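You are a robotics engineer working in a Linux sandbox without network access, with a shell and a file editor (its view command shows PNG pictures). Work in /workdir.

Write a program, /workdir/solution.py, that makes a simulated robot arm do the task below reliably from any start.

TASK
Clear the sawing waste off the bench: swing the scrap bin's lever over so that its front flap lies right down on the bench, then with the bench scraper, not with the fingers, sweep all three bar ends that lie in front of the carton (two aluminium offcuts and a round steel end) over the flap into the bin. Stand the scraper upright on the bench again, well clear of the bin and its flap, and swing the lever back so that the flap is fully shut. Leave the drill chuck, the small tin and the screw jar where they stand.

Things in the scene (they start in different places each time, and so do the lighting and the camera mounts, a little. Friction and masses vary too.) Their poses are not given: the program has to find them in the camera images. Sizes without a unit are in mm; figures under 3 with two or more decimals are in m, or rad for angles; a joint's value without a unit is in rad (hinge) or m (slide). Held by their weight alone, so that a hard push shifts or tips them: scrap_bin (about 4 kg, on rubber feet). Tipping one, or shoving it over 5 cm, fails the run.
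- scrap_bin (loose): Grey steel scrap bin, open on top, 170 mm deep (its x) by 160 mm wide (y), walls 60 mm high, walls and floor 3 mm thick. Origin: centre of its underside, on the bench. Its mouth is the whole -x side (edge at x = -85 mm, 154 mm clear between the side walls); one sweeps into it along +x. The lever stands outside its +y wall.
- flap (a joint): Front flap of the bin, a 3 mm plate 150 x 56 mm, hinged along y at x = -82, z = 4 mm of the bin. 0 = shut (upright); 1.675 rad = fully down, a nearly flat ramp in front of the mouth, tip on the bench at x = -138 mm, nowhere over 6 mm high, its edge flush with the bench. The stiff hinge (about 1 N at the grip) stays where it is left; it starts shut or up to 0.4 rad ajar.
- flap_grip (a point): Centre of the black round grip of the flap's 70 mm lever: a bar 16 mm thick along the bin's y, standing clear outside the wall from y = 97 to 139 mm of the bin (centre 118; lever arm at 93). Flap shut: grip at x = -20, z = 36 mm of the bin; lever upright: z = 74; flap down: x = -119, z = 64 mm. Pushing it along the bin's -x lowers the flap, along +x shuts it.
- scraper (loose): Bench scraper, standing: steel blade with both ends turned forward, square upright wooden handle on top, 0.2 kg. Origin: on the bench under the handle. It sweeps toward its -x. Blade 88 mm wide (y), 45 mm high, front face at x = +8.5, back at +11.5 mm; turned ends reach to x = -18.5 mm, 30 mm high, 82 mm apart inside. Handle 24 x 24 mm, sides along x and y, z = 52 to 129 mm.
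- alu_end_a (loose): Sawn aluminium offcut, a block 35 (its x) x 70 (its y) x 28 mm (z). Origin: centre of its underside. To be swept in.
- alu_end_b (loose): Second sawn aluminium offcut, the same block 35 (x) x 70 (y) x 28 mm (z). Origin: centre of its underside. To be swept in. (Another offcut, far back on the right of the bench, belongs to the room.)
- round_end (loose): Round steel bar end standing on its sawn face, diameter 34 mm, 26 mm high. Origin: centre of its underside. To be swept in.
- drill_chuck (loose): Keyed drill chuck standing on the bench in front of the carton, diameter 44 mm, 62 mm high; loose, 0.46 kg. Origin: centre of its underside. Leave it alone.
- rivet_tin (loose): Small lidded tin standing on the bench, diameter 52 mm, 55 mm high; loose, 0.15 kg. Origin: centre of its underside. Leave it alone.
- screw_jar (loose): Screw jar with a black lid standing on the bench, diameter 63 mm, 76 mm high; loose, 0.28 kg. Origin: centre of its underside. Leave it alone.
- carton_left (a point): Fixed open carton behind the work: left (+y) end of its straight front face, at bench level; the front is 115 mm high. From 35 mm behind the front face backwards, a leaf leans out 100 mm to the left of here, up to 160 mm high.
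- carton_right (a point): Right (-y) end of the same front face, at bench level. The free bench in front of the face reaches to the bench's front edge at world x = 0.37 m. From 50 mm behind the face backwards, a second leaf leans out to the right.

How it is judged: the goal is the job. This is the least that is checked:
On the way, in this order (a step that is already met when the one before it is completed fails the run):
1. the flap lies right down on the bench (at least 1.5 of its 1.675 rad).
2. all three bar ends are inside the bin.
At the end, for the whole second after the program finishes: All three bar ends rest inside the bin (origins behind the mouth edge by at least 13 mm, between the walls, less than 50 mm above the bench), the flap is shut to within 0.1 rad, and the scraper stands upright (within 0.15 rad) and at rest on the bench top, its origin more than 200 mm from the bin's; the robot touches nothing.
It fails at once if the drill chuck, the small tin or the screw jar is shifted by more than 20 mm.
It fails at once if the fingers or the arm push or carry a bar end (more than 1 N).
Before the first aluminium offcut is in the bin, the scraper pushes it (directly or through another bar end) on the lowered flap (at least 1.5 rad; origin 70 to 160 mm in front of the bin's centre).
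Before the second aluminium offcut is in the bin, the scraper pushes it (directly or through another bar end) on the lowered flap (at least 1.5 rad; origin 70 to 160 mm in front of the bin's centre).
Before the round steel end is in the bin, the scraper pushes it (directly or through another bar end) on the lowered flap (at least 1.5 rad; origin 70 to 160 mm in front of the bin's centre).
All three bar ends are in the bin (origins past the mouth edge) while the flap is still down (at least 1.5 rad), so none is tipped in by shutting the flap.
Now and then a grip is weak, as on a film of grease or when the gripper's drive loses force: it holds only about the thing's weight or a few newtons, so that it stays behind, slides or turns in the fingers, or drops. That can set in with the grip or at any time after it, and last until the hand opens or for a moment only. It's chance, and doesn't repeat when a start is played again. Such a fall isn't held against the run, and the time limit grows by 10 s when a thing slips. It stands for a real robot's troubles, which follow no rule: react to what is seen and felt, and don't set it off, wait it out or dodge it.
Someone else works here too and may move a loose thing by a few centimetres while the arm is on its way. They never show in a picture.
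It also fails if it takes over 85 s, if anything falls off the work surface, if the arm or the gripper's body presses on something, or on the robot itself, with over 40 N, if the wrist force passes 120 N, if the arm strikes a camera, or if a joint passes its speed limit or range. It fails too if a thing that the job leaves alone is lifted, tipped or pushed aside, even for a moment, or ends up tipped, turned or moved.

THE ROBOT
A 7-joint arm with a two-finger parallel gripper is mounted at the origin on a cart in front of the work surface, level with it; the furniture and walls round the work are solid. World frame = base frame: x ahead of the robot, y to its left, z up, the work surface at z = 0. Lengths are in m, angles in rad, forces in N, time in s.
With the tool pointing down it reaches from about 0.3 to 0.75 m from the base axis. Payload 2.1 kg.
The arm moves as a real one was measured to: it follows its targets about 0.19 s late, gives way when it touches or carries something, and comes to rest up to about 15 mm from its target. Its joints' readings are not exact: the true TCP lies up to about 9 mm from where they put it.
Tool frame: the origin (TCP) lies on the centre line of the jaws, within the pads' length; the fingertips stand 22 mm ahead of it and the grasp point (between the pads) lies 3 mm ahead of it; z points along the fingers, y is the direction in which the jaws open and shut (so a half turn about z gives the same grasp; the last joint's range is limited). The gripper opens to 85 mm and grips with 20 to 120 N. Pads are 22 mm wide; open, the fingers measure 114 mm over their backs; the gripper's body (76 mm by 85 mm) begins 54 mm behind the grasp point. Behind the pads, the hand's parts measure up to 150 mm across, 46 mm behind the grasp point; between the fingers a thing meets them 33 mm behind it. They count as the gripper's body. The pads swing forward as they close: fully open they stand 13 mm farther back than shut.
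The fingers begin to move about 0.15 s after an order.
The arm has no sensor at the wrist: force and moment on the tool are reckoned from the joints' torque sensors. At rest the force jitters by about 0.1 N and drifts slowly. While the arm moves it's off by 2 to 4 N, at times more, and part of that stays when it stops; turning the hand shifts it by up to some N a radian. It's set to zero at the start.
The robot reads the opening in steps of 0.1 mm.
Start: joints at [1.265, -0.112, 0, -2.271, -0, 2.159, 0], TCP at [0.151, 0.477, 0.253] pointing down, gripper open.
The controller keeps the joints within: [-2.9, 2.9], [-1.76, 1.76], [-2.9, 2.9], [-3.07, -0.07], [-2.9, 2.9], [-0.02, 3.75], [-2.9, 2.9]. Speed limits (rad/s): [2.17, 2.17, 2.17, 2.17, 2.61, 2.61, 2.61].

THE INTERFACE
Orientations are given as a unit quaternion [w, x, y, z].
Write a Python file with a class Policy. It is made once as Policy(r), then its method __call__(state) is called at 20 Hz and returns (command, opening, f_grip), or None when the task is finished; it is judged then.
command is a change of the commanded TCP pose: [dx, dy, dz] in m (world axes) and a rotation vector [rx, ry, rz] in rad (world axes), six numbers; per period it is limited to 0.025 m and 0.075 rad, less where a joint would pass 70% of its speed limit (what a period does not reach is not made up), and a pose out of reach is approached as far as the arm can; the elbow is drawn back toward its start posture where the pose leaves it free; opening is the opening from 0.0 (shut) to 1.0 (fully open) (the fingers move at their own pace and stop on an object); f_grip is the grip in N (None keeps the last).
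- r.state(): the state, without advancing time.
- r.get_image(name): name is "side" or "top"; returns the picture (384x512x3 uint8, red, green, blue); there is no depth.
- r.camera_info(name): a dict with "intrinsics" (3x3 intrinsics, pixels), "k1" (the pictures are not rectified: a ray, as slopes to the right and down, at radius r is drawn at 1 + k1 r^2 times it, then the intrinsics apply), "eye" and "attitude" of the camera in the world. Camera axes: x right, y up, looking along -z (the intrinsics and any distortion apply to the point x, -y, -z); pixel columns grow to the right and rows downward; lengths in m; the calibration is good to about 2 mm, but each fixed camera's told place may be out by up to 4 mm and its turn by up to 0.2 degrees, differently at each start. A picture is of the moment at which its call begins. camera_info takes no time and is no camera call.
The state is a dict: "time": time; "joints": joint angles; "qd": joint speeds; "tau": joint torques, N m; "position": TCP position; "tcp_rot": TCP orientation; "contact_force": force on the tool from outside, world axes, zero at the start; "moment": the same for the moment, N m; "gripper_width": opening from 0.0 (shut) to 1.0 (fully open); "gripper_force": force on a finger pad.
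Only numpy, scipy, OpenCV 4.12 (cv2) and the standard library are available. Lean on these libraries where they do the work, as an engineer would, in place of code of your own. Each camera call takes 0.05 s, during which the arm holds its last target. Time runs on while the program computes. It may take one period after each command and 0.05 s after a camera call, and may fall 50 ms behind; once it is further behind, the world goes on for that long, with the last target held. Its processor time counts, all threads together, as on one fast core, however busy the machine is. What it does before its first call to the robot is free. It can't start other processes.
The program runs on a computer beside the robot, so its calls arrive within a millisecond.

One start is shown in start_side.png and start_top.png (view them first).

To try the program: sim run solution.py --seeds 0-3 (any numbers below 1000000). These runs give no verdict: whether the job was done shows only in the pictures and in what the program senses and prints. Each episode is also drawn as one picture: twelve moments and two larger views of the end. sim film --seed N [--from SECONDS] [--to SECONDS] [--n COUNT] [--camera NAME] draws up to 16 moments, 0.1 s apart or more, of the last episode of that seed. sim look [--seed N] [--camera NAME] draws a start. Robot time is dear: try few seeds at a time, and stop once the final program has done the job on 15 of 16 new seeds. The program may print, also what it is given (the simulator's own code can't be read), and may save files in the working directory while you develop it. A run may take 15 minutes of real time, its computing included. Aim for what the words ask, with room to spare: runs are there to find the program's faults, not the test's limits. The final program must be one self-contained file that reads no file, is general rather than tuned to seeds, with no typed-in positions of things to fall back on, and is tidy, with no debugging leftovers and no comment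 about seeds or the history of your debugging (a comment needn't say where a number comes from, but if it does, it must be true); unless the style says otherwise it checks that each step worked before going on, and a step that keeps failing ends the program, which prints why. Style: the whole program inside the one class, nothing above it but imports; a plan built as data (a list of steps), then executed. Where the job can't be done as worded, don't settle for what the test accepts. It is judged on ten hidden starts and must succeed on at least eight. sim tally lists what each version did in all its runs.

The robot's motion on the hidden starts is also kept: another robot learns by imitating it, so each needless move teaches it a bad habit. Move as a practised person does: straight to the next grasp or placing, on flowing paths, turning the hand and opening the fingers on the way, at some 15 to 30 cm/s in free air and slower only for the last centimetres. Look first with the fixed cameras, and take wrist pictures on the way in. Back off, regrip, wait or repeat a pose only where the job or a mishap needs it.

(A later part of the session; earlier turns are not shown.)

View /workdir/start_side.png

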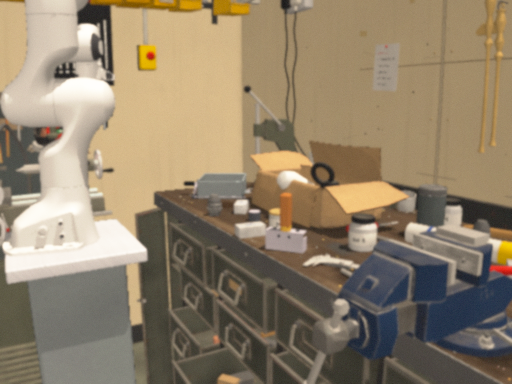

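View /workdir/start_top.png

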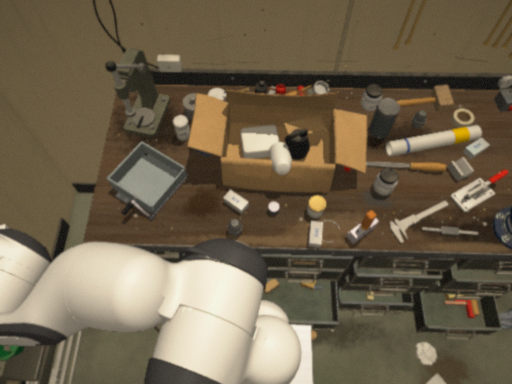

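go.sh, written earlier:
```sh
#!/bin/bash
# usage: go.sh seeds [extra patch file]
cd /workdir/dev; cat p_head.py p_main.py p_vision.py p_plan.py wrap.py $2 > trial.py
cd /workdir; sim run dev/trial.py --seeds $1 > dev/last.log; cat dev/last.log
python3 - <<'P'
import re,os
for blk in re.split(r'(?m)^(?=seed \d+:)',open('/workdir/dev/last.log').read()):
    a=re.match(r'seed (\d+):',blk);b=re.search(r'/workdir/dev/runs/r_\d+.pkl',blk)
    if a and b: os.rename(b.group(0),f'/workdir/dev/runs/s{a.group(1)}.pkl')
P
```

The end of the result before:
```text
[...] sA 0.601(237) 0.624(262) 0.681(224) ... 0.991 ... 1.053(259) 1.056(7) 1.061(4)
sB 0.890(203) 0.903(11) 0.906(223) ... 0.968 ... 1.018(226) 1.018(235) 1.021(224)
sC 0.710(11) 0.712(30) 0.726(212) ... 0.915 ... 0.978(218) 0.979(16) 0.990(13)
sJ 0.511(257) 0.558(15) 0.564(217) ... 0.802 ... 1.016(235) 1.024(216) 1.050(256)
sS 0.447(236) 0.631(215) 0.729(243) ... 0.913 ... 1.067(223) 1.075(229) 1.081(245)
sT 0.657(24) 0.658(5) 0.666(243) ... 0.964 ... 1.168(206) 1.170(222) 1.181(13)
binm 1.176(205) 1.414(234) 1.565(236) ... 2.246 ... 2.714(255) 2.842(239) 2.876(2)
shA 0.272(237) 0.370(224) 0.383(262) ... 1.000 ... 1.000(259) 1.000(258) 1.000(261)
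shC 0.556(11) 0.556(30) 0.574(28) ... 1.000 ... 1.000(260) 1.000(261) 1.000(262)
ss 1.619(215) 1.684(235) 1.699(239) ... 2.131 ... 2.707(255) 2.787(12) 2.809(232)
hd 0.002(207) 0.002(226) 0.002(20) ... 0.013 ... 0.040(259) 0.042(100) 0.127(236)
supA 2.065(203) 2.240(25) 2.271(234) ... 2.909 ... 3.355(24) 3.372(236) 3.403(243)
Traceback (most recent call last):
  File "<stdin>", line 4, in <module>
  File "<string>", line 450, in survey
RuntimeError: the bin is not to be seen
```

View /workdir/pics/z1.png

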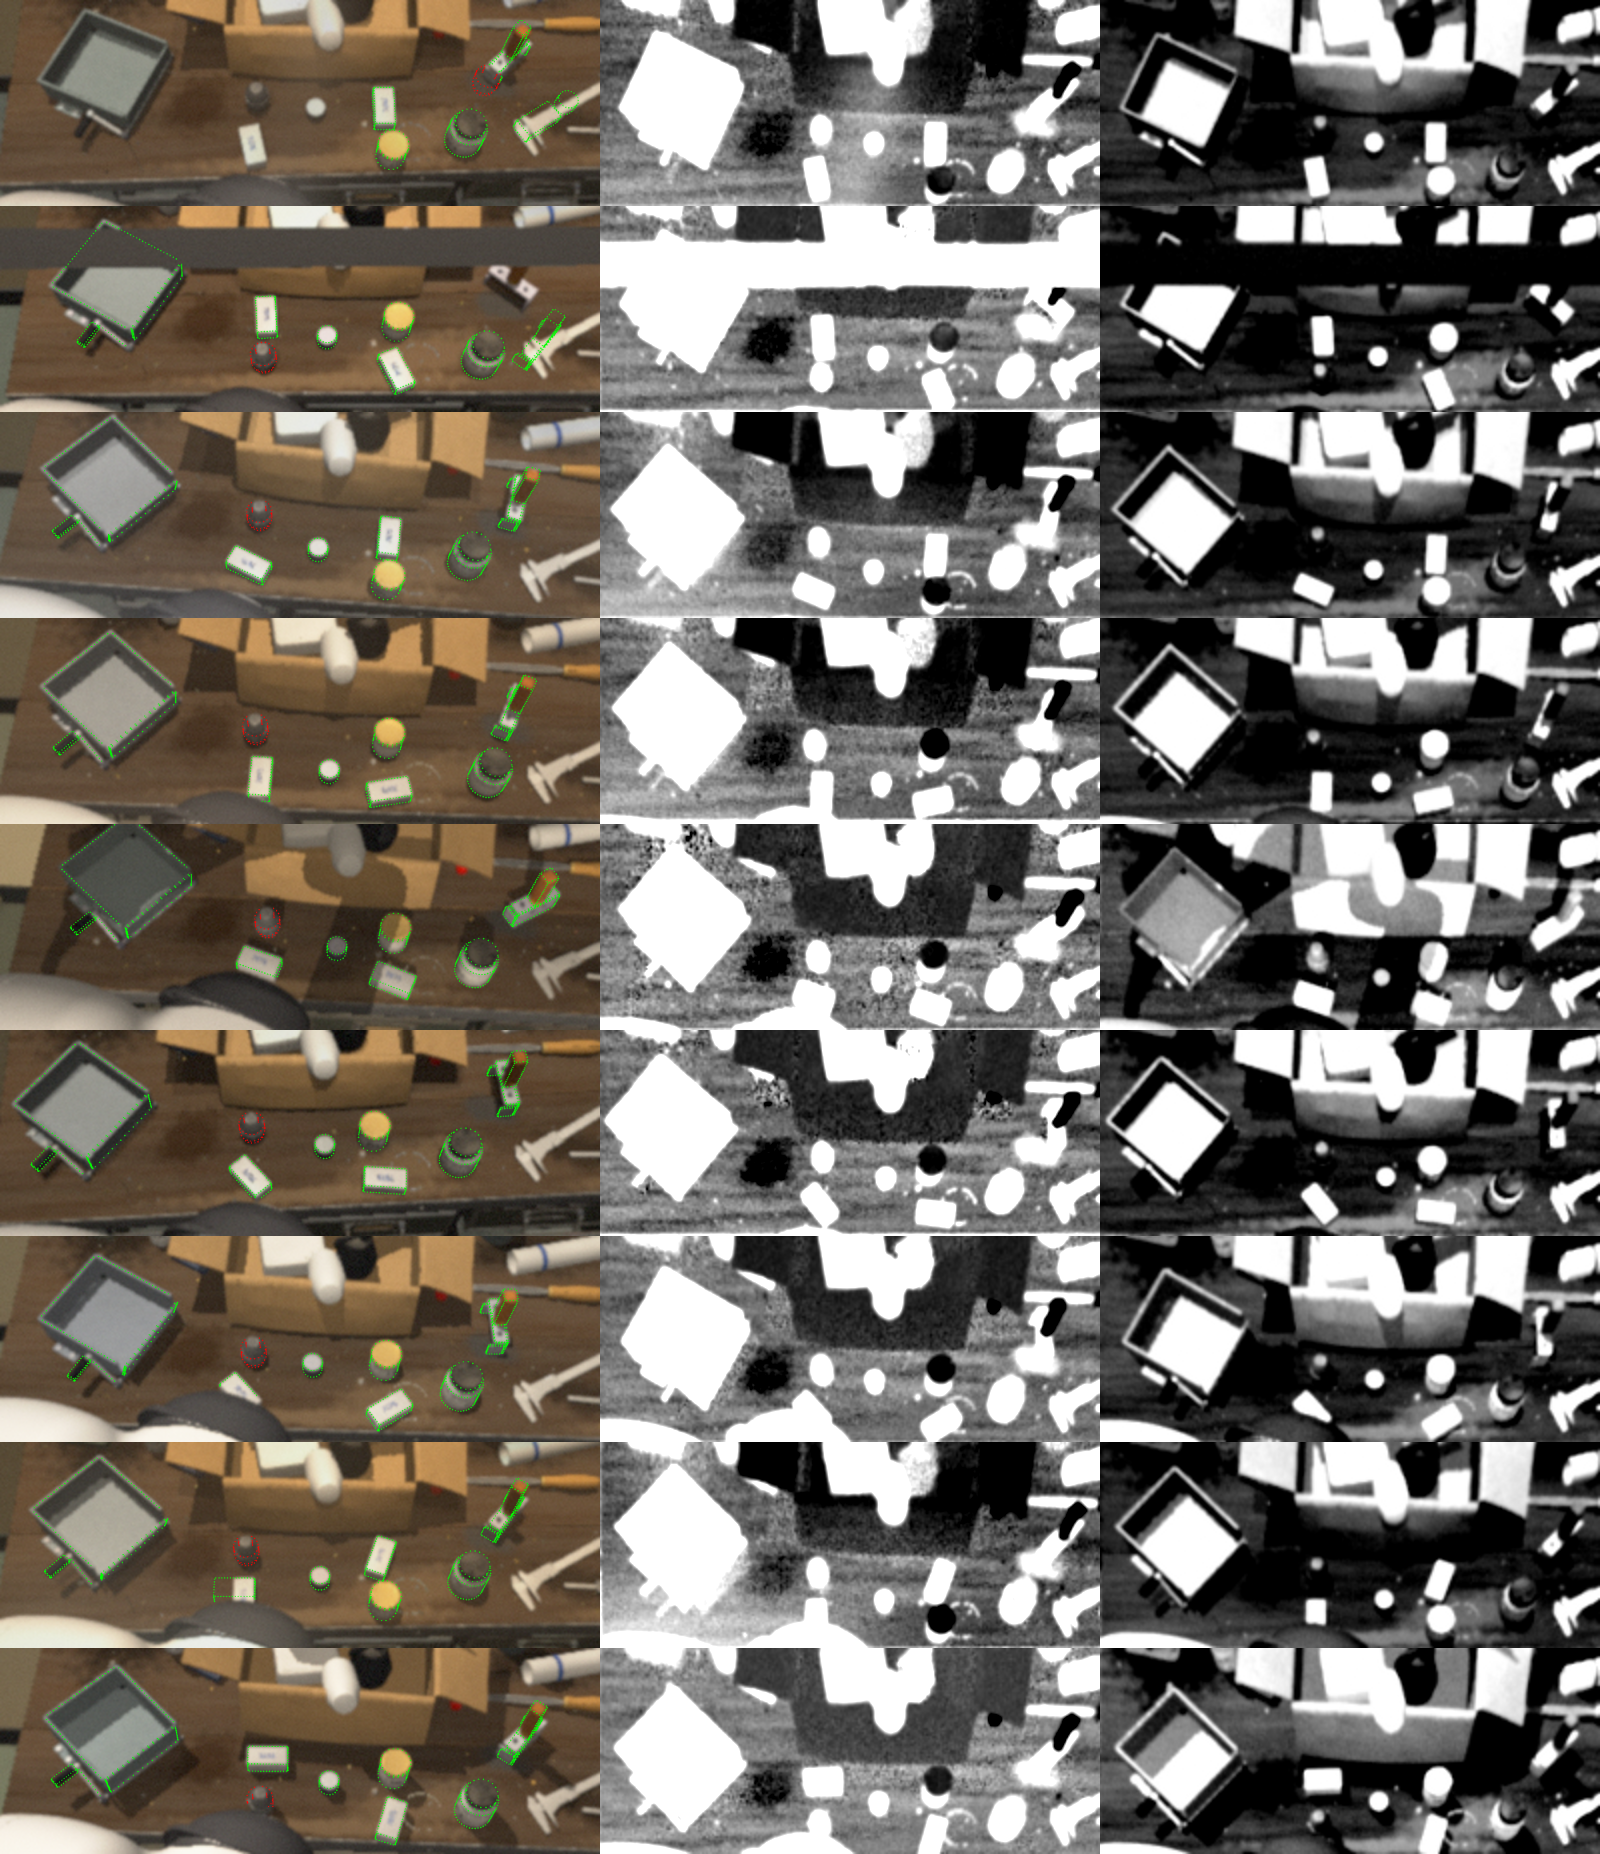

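```bash
cd /workdir/dev && wc -l p_*.py && cat p_head.py p_main.py
```

```bash
cd /workdir/dev && cat p_vision.py
```

```bash
cd /workdir/dev && cat p_plan.py; cat go.sh wrap.py probe.py vt2.py vt.py ed.py; sim tally
```

```text
   23 p_head.py
  666 p_main.py
  131 p_plan.py
  486 p_vision.py
 1306 total
from types import SimpleNamespace as Record

import cv2
import numpy as np
from scipy.interpolate import BSpline, make_interp_spline
from scipy.ndimage import gaussian_filter1d
from scipy.optimize import differential_evolution, least_squares
from scipy.spatial.transform import Rotation


class Policy:
    BENCH_EDGE = 0.37
    REACH = 0.78
    CARTON_WIDTH = 0.336
    HALF_TURN = np.arange(-6, 6) * np.pi / 12
    HINGE = np.array([-0.082, 0.0, 0.004])
    FLAP_DOWN = 1.675
    GRIP = np.array([0.062, 0.120, 0.032])
    PIECES = ("block_1", "block_2", "round")
    FULL_MATCH = {"bin": 0.7, "tin": 0.95, "scraper": 0.9, "jar": 0.65, "chuck": 0.7}
    GUARDED = ("chuck", "tin", "jar")
    RADIUS = {"round": 0.017, "chuck": 0.022, "tin": 0.026, "jar": 0.0315}

    # The arm's response, fitted to logged free motion: delay, spring rates, dry and viscous joint friction.
    LAG = 0.205
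    HAND_SPRING = np.diag([225.0] * 3 + [4.5] * 3)
    JOINT_SPRING = np.diag([40.0, 30, 50, 25, 35, 25, 10])
    JOINT_STICK = np.array([0.48, 0.63, 0.48, 0.73, 0.85, 0.13, 0.16])
    JOINT_DRAG = np.array([0.2, 4.2, 0.2, 4.4, 4.5, 2.2, 0.67])
    JOINT_SPEED = np.array([2.17] * 4 + [2.61] * 3)
    GRASP_FRAME = np.array([[0, 1, 0, 0], [1, 0, 0, 0], [0, 0, -1, 0.003], [0, 0, 0, 1.0]])
    GRASP_HEIGHT = 0.106
    GRIP_FORCE = 70.0
    PIECE_SUPPORT = 1.4
    FREE_SPEED = 0.24
    ATTEMPTS = 6

    def __init__(self, r):
        cv2.setNumThreads(1)
        self.models = self.build_models()
        self.robot = r
        self.cameras = {name: self.camera(name) for name in ("top", "side")}
        self.things, self.support, self.views, self.scores = {}, {}, {}, {}
        self.flap_angle = 0.2
        self.holding = self.slipped = self.busy = False
        self.news, self.unchecked, self.missing, self.delivered = set(), set(), set(), set()
        self.depth, self.rested, self.tracked, self.alarms = 0.0, None, None, 0
        # Errors of the seven joints, of the top camera (x, y) and of the grip (across the pads, down).
        self.errors, self.doubt = np.zeros(11), np.diag([0.0035] * 7 + [0.003] * 2 + [0.0] * 2) ** 2
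        self.opening, self.grip_force = 1.0, 20.0

        self.state = r.state()
        self.target = self.hand_pose(self.state)
        start = self.target @ self.GRASP_FRAME
        self.goal = np.r_[start[:3, 3], self.yaw(start), 0, 0]
        self.trail = [np.r_[self.state["time"], self.goal]]
        self.bias, self.stick, self.pressing = np.zeros(6), np.zeros(7), False
        self.period, self.flow, self.miss = 0.05, 0.05, np.zeros(6)
        self.program, self.watcher = self.execute(), self.watch()

    def __call__(self, state):
        if self.things:
            next(self.watcher)
        now = self.robot.state()
        self.period, self.state = np.clip(now["time"] - self.state["time"], 0.05, 0.1), now
        self.feel_grip()
        try:
            next(self.program)
        except StopIteration:
            return None
        except RuntimeError as reason:
            print("Giving up:", reason)
            return None
        return self.servo(), self.opening, self.grip_force

    # ------------------------------------------------------------------ the plan

    def make_plan(self):
        """The steps, each with the test that tells whether it is done."""
        def swept():
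            return all(map(self.in_bin, self.PIECES))

        def step(name, done, action, *arguments):
            return Record(name=name, done=done, action=action, arguments=arguments, attempts=0)

        nearest_first = sorted(self.PIECES, key=lambda name: self.distance(self.things[name], self.things["bin"]))
        return [
            step("lower the flap", lambda: swept() or self.flap_at(self.FLAP_DOWN), self.swing_flap, self.FLAP_DOWN),
            step("take the scraper", lambda: swept() or self.gripped(), self.take_scraper),
            *(step(f"sweep in {name}", lambda name=name: self.in_bin(name), self.sweep_in, name)
              for name in nearest_first),
            step("stand the scraper clear", self.scraper_parked, self.park_scraper),
            step("shut the flap", lambda: self.flap_at(0.0), self.swing_flap, 0.0),
        ]

    def execute(self):
        """Always work on the first step that is not done, so that whatever comes undone is done again."""
        self.survey()
        self.state = self.robot.state()
        yield
        plan = self.make_plan()
        while step := next((step for step in plan if not step.done()), None):
            step.attempts += 1
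            if step.attempts > self.ATTEMPTS:
                raise RuntimeError(f"could not {step.name}")
            self.news.clear()
            self.note(step.name)
            yield from step.action(*step.arguments)

    def note(self, *a): pass

    # ------------------------------------------------------------------ the steps

    def lever_goal(self, angle):
        """Hand goal(s) with the lever's grip between the pads at the flap angle(s), jaws along the bin."""
        place = (self.things["bin"] @ self.hinged(angle) @ np.r_[self.GRIP, 1])[..., :3]
        return self.goals(place, self.yaw(self.things["bin"]) - np.pi)

    def swing_flap(self, end):
        """Take the lever's grip loosely, so that it can roll between the pads, and lead it along
        its arc until the flap is felt to meet its stop."""
        if self.holding:
            yield from self.park_scraper()
            return
        if "flap" in self.missing:
            yield from self.look_for("flap")
            if self.flap_at(end) or "flap" in self.missing:
                return
        arc = self.lever_goal(np.linspace(self.flap_angle, end, 40))
        if not (yield from self.reach(arc[0], 0.05, {"bin"} if end else {"bin", "scraper", *self.PIECES})):
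            return
        self.busy, self.opening = True, 0.019 / 0.085
        yield from self.wait(0.15)
        yield from self.follow(arc[:20], 0.1, ease=False, flow=0.09)
        rest, inward = self.force(), self.things["bin"][:3, 0] * (-1 if end else 1)
        push = 0.85 * inward - [0, 0, 0.52]

        def load():
            return (rest - self.force()) @ push

        def short():
            return (arc[-1, :3] - self.here()) @ inward

        if (yield from self.follow(arc[20:], 0.09, lambda: load() > 14, ease=False, flow=0.04)):
            self.pressing = True
            yield from self.follow([arc[-1] + np.r_[0.026 * push, 0, 0, 0]], 0.04, lambda: load() > 6)
            yield from self.wait(0.3, lambda: load() > 7)
        self.note("lever", load(), self.things["bin"][:3, :3].T @ (self.here() - arc[-1, :3]) * 1000)
        stopped = load() > 5 and abs(short()) < 0.014
        if stopped and end:
            self.correct(inward[None] @ self.sensitivity(self.state), [short() + 0.002], 0.002)
        self.set_flap(end)
        self.goal[:3], self.opening = self.here() - 0.002 * push, 0.05 / 0.085
        yield from self.wait(0.15)
        yield from self.follow([self.goal + [0, 0, 0.05 if end else 0.08, 0, 0, 0]], 0.16, ease=False,
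                               flow=0.15 if end else 0.05)
        self.busy = self.pressing = False
        (self.unchecked if stopped else self.missing).add("flap")
        if not end:
            yield from self.wait(1.2, lambda: "flap" not in self.unchecked)

    def flap_at(self, angle):
        return "flap" not in self.missing and abs(self.flap_angle - angle) < 0.07

    def take_scraper(self):
        """Grip the handle by its front and back, so that the pads take the push of sweeping."""
        if self.holding and self.distance(self.frame(self.goal), self.rested) < 0.03:
            yield from self.regrip(self.rested[2, 3])
            self.busy = False
            return
        if self.holding:
            yield from self.set_down(self.roomy_spot(0.0))
        if "scraper" in self.missing:
            yield from self.look_for("scraper")
        if self.holding or "scraper" in self.missing:
            return
        pose = self.things["scraper"]
        handle = self.goals(pose[:3, 3] + [0, 0, self.GRASP_HEIGHT], self.yaw(pose))
        if (yield from self.reach(handle, 0.068, {"scraper", "flap"})):
            yield from self.grip(pose, 0.0015)

    def grip(self, pose, noise):
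        """Shut the fingers on the handle of the scraper, which is known to `noise` to stand at the pose."""
        self.opening, self.grip_force, self.busy = 0.0, self.GRIP_FORCE, True
        yield from self.wait(1.0, lambda: self.state["gripper_force"] > 0.8 * self.GRIP_FORCE or self.width() < 0.015)
        self.busy = False
        self.note("closed", self.width(), self.state["gripper_force"], (self.here() - self.goal[:3]) * 1000)
        if abs(self.width() - 0.024) > 0.003:
            self.missing.add("scraper")
            return
        self.set_depth(self.here()[2] - pose[2, 3])
        self.doubt[[9, 10], [9, 10]] = 0.015 ** 2
        before, axes = self.here(), pose[:3, 1:3].T
        self.correct(axes @ self.sensitivity(self.state), axes @ (pose[:3, 3] - before), np.array([noise, 0.001]))
        self.goal[:3] += self.here() - before
        self.holding, self.slipped, self.tracked, self.rested, self.alarms = True, False, pose, pose, 0

    def look_for(self, name):
        """Find something that is not where it should be, swinging the arm aside if it hides it."""
        height = 0.095 if self.holding else 0.17
        self.goal[:3] = self.here()
        if not self.holding:
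            self.opening = 0.068 / 0.085
        yield from self.follow([np.r_[self.goal[:2], max(self.goal[2], height), self.goal[3:]]], 0.2)
        sides = [0.33, -0.25] if name != "flap" and self.things[name][1, 3] < 0.05 else [-0.25, 0.33]
        for aside in [None] + sides:
            if aside:
                yield from self.follow([self.goals([0.44, aside, height], -np.pi / 2)], self.FREE_SPEED)
            yield from self.wait(0.3)
            if self.recognise([self.look("top"), self.look("side")], name):
                self.missing.discard(name)
                return

    def sweep_in(self, piece):
        """Set the blade down behind a piece and steer it over the flap to its place in the bin."""
        if piece in self.missing:
            yield from self.look_for(piece)
            return
        sweep = self.plan_sweep(piece)
        self.note("plan", round(sweep.cost, 1), sweep.depth, np.degrees([sweep.heading[0], sweep.skew]).round())
        inward = self.apply(np.linalg.inv(self.things["bin"]), sweep.blade * [1, 1, 0])[:, 0]
        floors = np.interp(inward, [-0.165, -0.12], [0, 0.003])
        path = self.goals(np.c_[sweep.blade[:, :2], floors + 0.006], sweep.blade[:, 2])
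        if not (yield from self.carry(path[0], set(self.things))):
            return
        self.busy = True
        yield from self.wait(0.6, lambda: self.here()[2] < 0.014)
        run = self.lengths(path)
        speeds = np.interp(run, [0.04, 0.09, run[-1] - 0.08, run[-1]], [0.07, 0.135, 0.135, 0.07])
        done, rest = 0, self.force()
        blocked = self.here()[2] > 0.018
        while not blocked and self.holding:
            if (yield from self.follow(path[done:], speeds[done:], lambda: not self.gripped() or self.jammed(rest))):
                yield from self.wait(0.4, lambda: np.linalg.norm(self.here() - path[-1, :3]) < 0.004)
                done = len(path) - 1
                break
            done = np.argmin(np.linalg.norm(path[:, :2] - self.here()[:2], axis=1))
            blocked = self.gripped()
            if self.holding and self.slipped:
                yield from self.regrip(floors[done])
        self.note("swept", done, blocked, (self.here() - path[-1, :3]) * 1000, self.force() - rest)
        self.busy = False
        if done:
            self.things[piece] = self.flat(*sweep.piece[done - 1], floors[done])
            self.unchecked |= {piece, *filter(self.in_bin, self.PIECES)}
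        if self.holding:
            self.rested = self.flat(*self.here()[:2], self.goal[3], floors[done])
            self.goal[:2] = self.here()[:2]
            back = [0.008 * np.cos(self.goal[3]), 0.008 * np.sin(self.goal[3]), 0.004, 0, 0, 0]
            yield from self.follow([self.goal + back], 0.08, ease=False)

    def jammed(self, rest):
        return np.linalg.norm((self.force() - rest)[:2]) > 12 and np.linalg.norm(self.miss[:2]) > 0.006

    def regrip(self, floor):
        """Stand the scraper right where it is and take a fresh grip on it."""
        self.goal[:3] = self.here()
        yield from self.follow([np.r_[self.goal[:2], floor - 0.001, self.goal[3:]]], 0.12)
        yield from self.wait(0.3)
        if not self.holding:
            return
        self.release(floor)
        self.goal[2] = floor + self.GRASP_HEIGHT
        yield from self.wait(0.6)
        yield from self.grip(self.things["scraper"], 0.006)
        self.busy = True

    def scraper_parked(self):
        clear = self.distance(self.things["scraper"], self.things["bin"]) > 0.25
        return clear and not self.holding and "scraper" not in self.missing

    def park_scraper(self):
        """Stand the scraper well clear of the bin and lift the hand off it."""
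        if not self.gripped():
            yield from self.take_scraper()
        if self.gripped() and (yield from self.set_down(self.roomy_spot(0.32), set(self.PIECES))):
            yield from self.follow([self.goal + [0, 0, 0.04, 0, 0, 0]], 0.16, ease=False, flow=0.15)
            self.unchecked.add("scraper")

    def roomy_spot(self, from_bin):
        """The nearest place with room for the scraper that is at least so far from the bin."""
        spots = self.bench_grid(0.01).reshape(-1, 3)[:, :2]
        room = np.minimum(spots[:, 0] - self.BENCH_EDGE, self.carton.x - spots[:, 0])
        for x, y, radius, _ in self.standing():
            room = np.minimum(room, np.linalg.norm(spots - [x, y], axis=1) - radius)
        far = np.linalg.norm(spots - self.things["bin"][:2, 3], axis=1) > max(from_bin, 0.17)
        far &= (spots[:, 1] > self.carton.right - 0.03) & (spots[:, 1] < self.carton.left + 0.06)
        way = np.linalg.norm(spots - self.here()[:2], axis=1)
        return spots[np.argmax(np.minimum(room, 0.075 if from_bin else 0.06) - 0.1 * way + far)]

    def set_down(self, spot, relevant=frozenset()):
        """Lower the scraper at a spot until the bench is felt, and open the fingers."""
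        yaw = self.goal[3] if self.slipped else (self.goal[3] - np.pi / 2) / 2
        if not (yield from self.carry(self.goals(np.r_[spot, 0.004], yaw), relevant)):
            return False
        self.pressing, rest = True, self.force()
        yield from self.follow([self.goal - [0, 0, 0.035, 0, 0, 0]], 0.03,
                               lambda: (self.force() - rest)[2] > 4 or not self.holding)
        self.goal[2] = self.here()[2] - 0.002
        self.note("park", self.force() - rest, self.here())
< truncated lines 306-408 >
... = self.gaps(path[:, 0] + 1j * path[:, 1], path[:, 3], 0.0185, 0.044, rows)
        need = np.where(gaps < 0.022, rows[:, 3] + 0.016, 0.025).max(1)
        need = np.minimum(np.maximum.accumulate(need), np.maximum.accumulate(need[::-1])[::-1])
        path[:, 2] = np.max(need - 0.25 * np.abs(run - run[:, None]), 1)
        path = self.rounded(np.vstack([self.goal, path, end]), 0.009)

        firm = self.gripped()

        def halt():
            return not self.holding or firm != self.gripped() or self.news & relevant

        return (yield from self.follow(path, self.FREE_SPEED, halt))

    # ------------------------------------------------------------------ sensing and servoing

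    def force(self):
        return np.array(self.state["contact_force"])

    def width(self):
        return 0.085 * self.state["gripper_width"]

    def here(self):
        return self.held_pose(self.state)[:3, 3]

    def held_pose(self, state):
        """Where the steered point is in the cameras' frame: the scraper's origin, or else the grasp point."""
        pose = self.hand_pose(state) @ self.GRASP_FRAME @ self.pose((0, 0, -self.depth))
        pose[:3, 3] += self.sensitivity(state) @ self.errors
        return pose

    def jacobian(self, state, point):
        axes = self.joint_frames(state)[1:]
        return np.c_[np.cross(axes[:, :3, 2], point - axes[:, :3, 3]), axes[:, :3, 2]].T

    def sensitivity(self, state):
        """How each of the errors shifts the steered point."""
        grasp = self.hand_pose(state) @ self.GRASP_FRAME
        joints = self.jacobian(state, grasp[:3, 3] - self.depth * grasp[:3, 2])[:3]
        return np.c_[joints, np.eye(3)[:, :2], grasp[:3, 1], -grasp[:3, 2]]

    def set_depth(self, depth):
        """Steer a point this far below the grasp point from now on."""
        self.goal = self.goal - [0, 0, depth - self.depth, 0, 0, 0]
        for row in self.trail:
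            row[3] -= depth - self.depth
        self.depth = depth

    def gripped(self):
        return self.holding and not self.slipped

    def feel_grip(self):
        """Notice by the fingers that the scraper is gone, is working loose or is only weakly held."""
        if self.holding and self.width() < 0.019:
            self.note("lost", self.here())
            self.release(0.0)
            self.missing.add("scraper")
        elif self.gripped() and (self.width() > 0.0265 or self.state["gripper_force"] < 8):
            self.note("weak", self.width(), self.state["gripper_force"])
            self.slipped = True

    def release(self, floor):
        """Open the fingers, taking the scraper to stand under them."""
        pose = self.held_pose(self.state)
        self.things["scraper"] = self.flat(*pose[:2, 3], self.yaw(pose), floor)
        self.goal[:3] -= self.sensitivity(self.state)[:, 9:] @ self.errors[9:]
        self.errors[9:] = self.doubt[9:] = self.doubt[:, 9:] = 0
        self.holding, self.slipped, self.opening = False, False, 0.06 / 0.085
        self.set_depth(0.0)

    def correct(self, rows, misses, noise):
        """Kalman update of the errors from measured misses of the steered point."""
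        gain = self.doubt @ rows.T @ np.linalg.inv(rows @ self.doubt @ rows.T + noise ** 2 * np.eye(len(rows)))
        self.errors = self.errors + gain @ misses
        self.doubt = self.doubt - gain @ rows @ self.doubt

    def frame(self, goal):
        return self.pose(goal[:3], (goal[4], goal[5], 0)) @ self.pose(turn=(0, 0, goal[3]))

    @staticmethod
    def difference(a, b):
        """Shift and turn, in world axes, from pose b to pose a."""
        return np.r_[a[:3, 3] - b[:3, 3], Rotation.from_matrix(a[:3, :3] @ b[:3, :3].T).as_rotvec()]

    @staticmethod
    def moved(pose, change):
        out = pose.copy()
        out[:3, :3] = Rotation.from_rotvec(change[3:]).as_matrix() @ pose[:3, :3]
        out[:3, 3] += change[:3]
        return out

    def servo(self):
        """The command for this period: the smoothed goal, a lead for the joints' friction,
        and the integral of what the arm still misses it by."""
        now, goal = self.state["time"], self.goal.copy()
        goal[:3] -= self.sensitivity(self.state) @ self.errors
        self.trail = self.trail[-15:] + [np.r_[now + 1e-6, goal]]
        trail = np.array(self.trail).T

        def smoothed(time):
            return self.frame([np.interp(time - np.linspace(0, 0.2, 9), trail[0], row).mean() for row in trail[1:]])

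        tool = self.GRASP_FRAME @ self.pose((0, 0, -self.depth))
        hand, aim = self.hand_pose(self.state), smoothed(now)
        miss = self.difference(smoothed(now - self.LAG), hand @ tool)
        if not self.pressing:
            bound = np.repeat([0.018, 0.06], 3)
            self.bias = np.clip(self.bias + 2.4 * self.period * miss, -bound, bound)

        jacobian = self.jacobian(self.state, hand[:3, 3])
        inverse, untool = np.linalg.pinv(jacobian), np.linalg.inv(tool)
        speeds = inverse @ self.difference(aim @ untool, smoothed(now - 0.05) @ untool) / 0.05
        self.stick += (np.sign(speeds) - self.stick) * (1 - np.exp(-np.abs(speeds) * self.period / 0.001))
        torque = self.JOINT_STICK * self.stick + self.JOINT_DRAG * speeds + 2.0 * self.holding * jacobian[2]
        lead = jacobian @ np.linalg.solve(jacobian.T @ self.HAND_SPRING @ jacobian + self.JOINT_SPRING, torque)
        steer = self.bias + (0 if self.pressing else 0.25 * miss)
        step = self.difference(self.moved(self.moved(aim, steer) @ untool, lead), self.target)
        step /= max(1, np.linalg.norm(step[:3]) / 0.0248, np.linalg.norm(step[3:]) / 0.074,
                    np.max(np.abs(inverse @ step) / (0.64 * 0.05 * self.JOINT_SPEED)))
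        self.target = self.moved(self.target, step)
        self.miss = miss
        return step

    # ------------------------------------------------------------------ keeping watch

    def watch(self):
        """Runs beside the plan, a little each period: follows the scraper in the hand and notices changes."""
        while True:
            for name in ("side", "top"):
                if self.busy and (name == "top" or not self.holding):
                    yield
                    continue
                view = self.look(name)
                if self.holding:
                    self.things["scraper"] = self.held_pose(view.state)
                    if name == "side":
                        self.track_scraper(view)
                yield
                if not self.busy:
                    yield from self.review(view)
                yield from self.wait(view.state["time"] + 0.25 - self.state["time"])

    def track_scraper(self, view):
        """Compare the scraper in the side view with where the arm puts it: small differences correct
        the offsets, a large one down the handle or a turn in the fingers means that it has slipped."""
        pose = self.things["scraper"]
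        outline = self.outline(view, "scraper", pose)
        if outline.share < 0.35:
            return
        axes, handle = view.camera.pose[:3, :2].T, self.pose((0, 0, self.depth))
        shift, support = self.fit([outline], lambda u, v: self.pose(np.c_[u, v] @ axes) @ pose, (0.008, 0.008), 8)
        falls = np.arange(0, np.clip(pose[2, 3] + 0.004, 0.005, 0.044), 0.002)
        fall, turn = (grid.ravel() for grid in np.meshgrid(np.r_[falls, 0], np.arange(-6, 7) * 0.04))
        tries = (self.pose(shift[0] * axes[0]) @ pose @ handle @ self.pose(turn=np.c_[turn, 0 * turn, 0 * turn])
                 @ self.pose(np.c_[0 * fall, 0 * fall, -self.depth - fall]))
        tries[-1], fall[-1], turn[-1] = self.pose(shift @ axes) @ pose, 0, 0
        spine = self.apply(tries, [(0.011, 0, z) for z in (0.03, 0.036, 0.054, 0.06)])
        supports = (self.edge_support(outline, tries) / len(outline.points)
                    + self.sample(view.tint, self.project(view.camera, spine)) @ [0.25, 0.25, -0.25, -0.25])
        best = np.argmax(supports)
        gain = supports[best] - supports[-1]
        self.note("track", (shift * 1000).round(1), round(support, 2), round(outline.share, 2), (self.sensitivity(view.state) @ self.errors * 1000).round(1), (self.errors[9:]*1000).round(1), fall[best], turn[best], gain)
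        self.doubt[[7, 8, 10], [7, 8, 10]] += 0.003 ** 2 * self.distance(pose, self.tracked)
        self.tracked = pose
        astray = (fall[best] > 0.007 or abs(turn[best]) > 0.1) and gain > 0.2 and supports[best] > 2
        self.alarms = self.alarms + 1 if astray else 0
        if self.alarms > 1 or astray and gain > 0.6:
            self.note("slid", fall[best], turn[best])
            self.slipped = True
            self.set_depth(self.depth + fall[best])
        elif support > 1.3 and not astray:
            self.correct(axes @ self.sensitivity(view.state), shift, 0.002 if support > 1.8 else 0.005)

    def review(self, view):
        """See whether the things still are where they were thought to be."""
        if "flap" in self.unchecked:
            self.check_flap(view)
        for name in ("scraper", *sorted(self.PIECES[:2], key=lambda block: -self.in_bin_frame(block)[0]), "round", "bin", *self.GUARDED):
            if self.busy or name in self.missing or name == "scraper" and self.holding:
                continue
            if name in self.PIECES and (name in self.unchecked or self.in_bin(name)):
                if name in self.unchecked and view.name == "top":
                    self.check_piece(view, name)
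                    yield
                continue
            pose = self.things[name]
            outline = self.outline(view, name, pose)
            if outline.share < 0.55:
                continue
            support, usual = self.support_near(outline, pose), self.support.get((view.name, name))
            self.note("rev", view.name, name, round(outline.share, 2), support, usual)
            if not usual or support < 0.75 * usual or name in self.unchecked and view.name == "top":
                self.relocate(view, name, outline.share, support, usual)
                yield

    def relocate(self, view, name, share, support, usual):
        """Search round a thing's last place, and report it as news if it is found elsewhere."""
        old = self.things[name]
        if view.name == "top":
            yaws = self.yaw(old) + np.arange(-3, 4) * 0.1 if name in ("bin", "scraper") else None
            score, pose = self.search(view, name, self.around(old, 0.06), yaws)
            pose, found = self.refine([view], name, pose, 0.009 if name == "bin" else 0.005)
            good = score > 0.55 and found > 1.1 * support
            if not usual and share > 0.85 and score > 0.55:
                self.support["top", name], good = found, True
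            if name in self.unchecked and share > 0.85:
                self.unchecked.discard(name)
                self.note("parked", score, found, (pose - old)[:2, 3] * 1000, self.wrap(self.yaw(pose) - self.yaw(old)))
                good = False
                if score < 0.5 or found < 1.4:
                    self.report_missing(name)
        else:
            pose, found = self.scan(view, name, old, 0.05)
            good = found > max(1.4 * support, 0.78 * (usual or 2.5), 1.5) and self.distance(pose, old) > 0.008
        self.note("reloc", view.name, name, support, usual, found, good, (pose - old)[:2, 3] * 1000, self.wrap(self.yaw(pose) - self.yaw(old)))
        if good:
            self.things[name] = pose
            if name == "bin":
                self.set_flap(self.flap_angle)
            if self.distance(pose, old) > 0.004 or abs(self.wrap(self.yaw(pose) - self.yaw(old), np.pi)) > 0.15:
                self.news.add(name)

    def report_missing(self, name):
        self.note("missing", name)
        self.missing.add(name)
        self.news.add(name)

    def check_flap(self, view):
        """Once the hand is off the lever, see that the flap stayed: down from above, shut from the side."""
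        down = self.flap_angle > 1
        if view.name != ("top" if down else "side") or self.outline(view, "flap", self.things["flap"]).share < 0.75:
            return
        if np.linalg.norm(self.held_pose(view.state)[:3, 3] - self.lever_goal(self.flap_angle)[:3]) < 0.055:
            return
        angle = self.measure_flap(view) if down else self.grip_angle(view)
        self.note("flap", view.name, angle)
        self.unchecked.discard("flap")
        if angle < 1.5 if down else angle > 0.1:
            self.report_missing("flap")

    def check_piece(self, view, name):
        """See where a piece that was pushed has come to lie."""
        old = self.things[name]
        if self.hidden(view, self.apply(old, [(x, y, 0) for x in (-0.04, 0.04) for y in (-0.04, 0.04)]), {}).any():
            return
        if name == "round" and self.unchecked & set(self.PIECES[:2]):
            return
        self.unchecked.discard(name)
        pose, support = self.scan(view, name, old, 0.033, self.HALF_TURN)
        self.note("piece", name, support, (np.linalg.inv(self.things["bin"]) @ pose)[:2, 3] * 1000, (pose - old)[:2, 3] * 1000, self.wrap(self.yaw(pose) - self.yaw(old)))
        if support > self.PIECE_SUPPORT:
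            self.things[name] = pose
            if self.in_bin(name):
                self.delivered.add(name)
            else:
                self.news.add(name)
        elif name not in self.delivered:
            self.report_missing(name)

    def recognise(self, views, name):
        """Search the views far and wide for a missing thing; true if it is found."""
        top, side = views
        if name == "flap":
            if self.outline(top, "bin", self.things["bin"]).share < 0.9:
                return False
            self.relocate(top, "bin", 1.0, 0.0, None)
            angle = self.measure_flap(top)
            angle = self.grip_angle(side) if angle < 0.7 else angle
            self.set_flap(self.FLAP_DOWN if angle > 1.62 else max(angle, 0.0))
            return True
        if name == "scraper":
            pose, support = self.find_scraper(views, self.things[name])
            self.note("find", support, pose[:3, 3])
            found = support > 1.6
        else:
            score, pose = self.search_strip(top, name, self.carton.right - 0.05, self.carton.left + 0.14)
            pose, support = self.refine([top], name, pose)
            found = score > 0.75 and support > 2
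            if not found and self.outline(top, "bin", self.things["bin"]).share > 0.9:
                spots = [self.things["bin"] @ self.flat(x, y, 0, 0.003) for x in (-0.11, -0.035, 0.04) for y in (-0.033, 0.033)]
                pose, support = max((self.scan(top, name, spot, 0.04, self.HALF_TURN) for spot in spots),
                                    key=lambda fit: fit[1])
                found = support > self.PIECE_SUPPORT
            self.note("find", name, score, support, pose[:3, 3])
        if found:
            self.things[name] = pose
        return found
```

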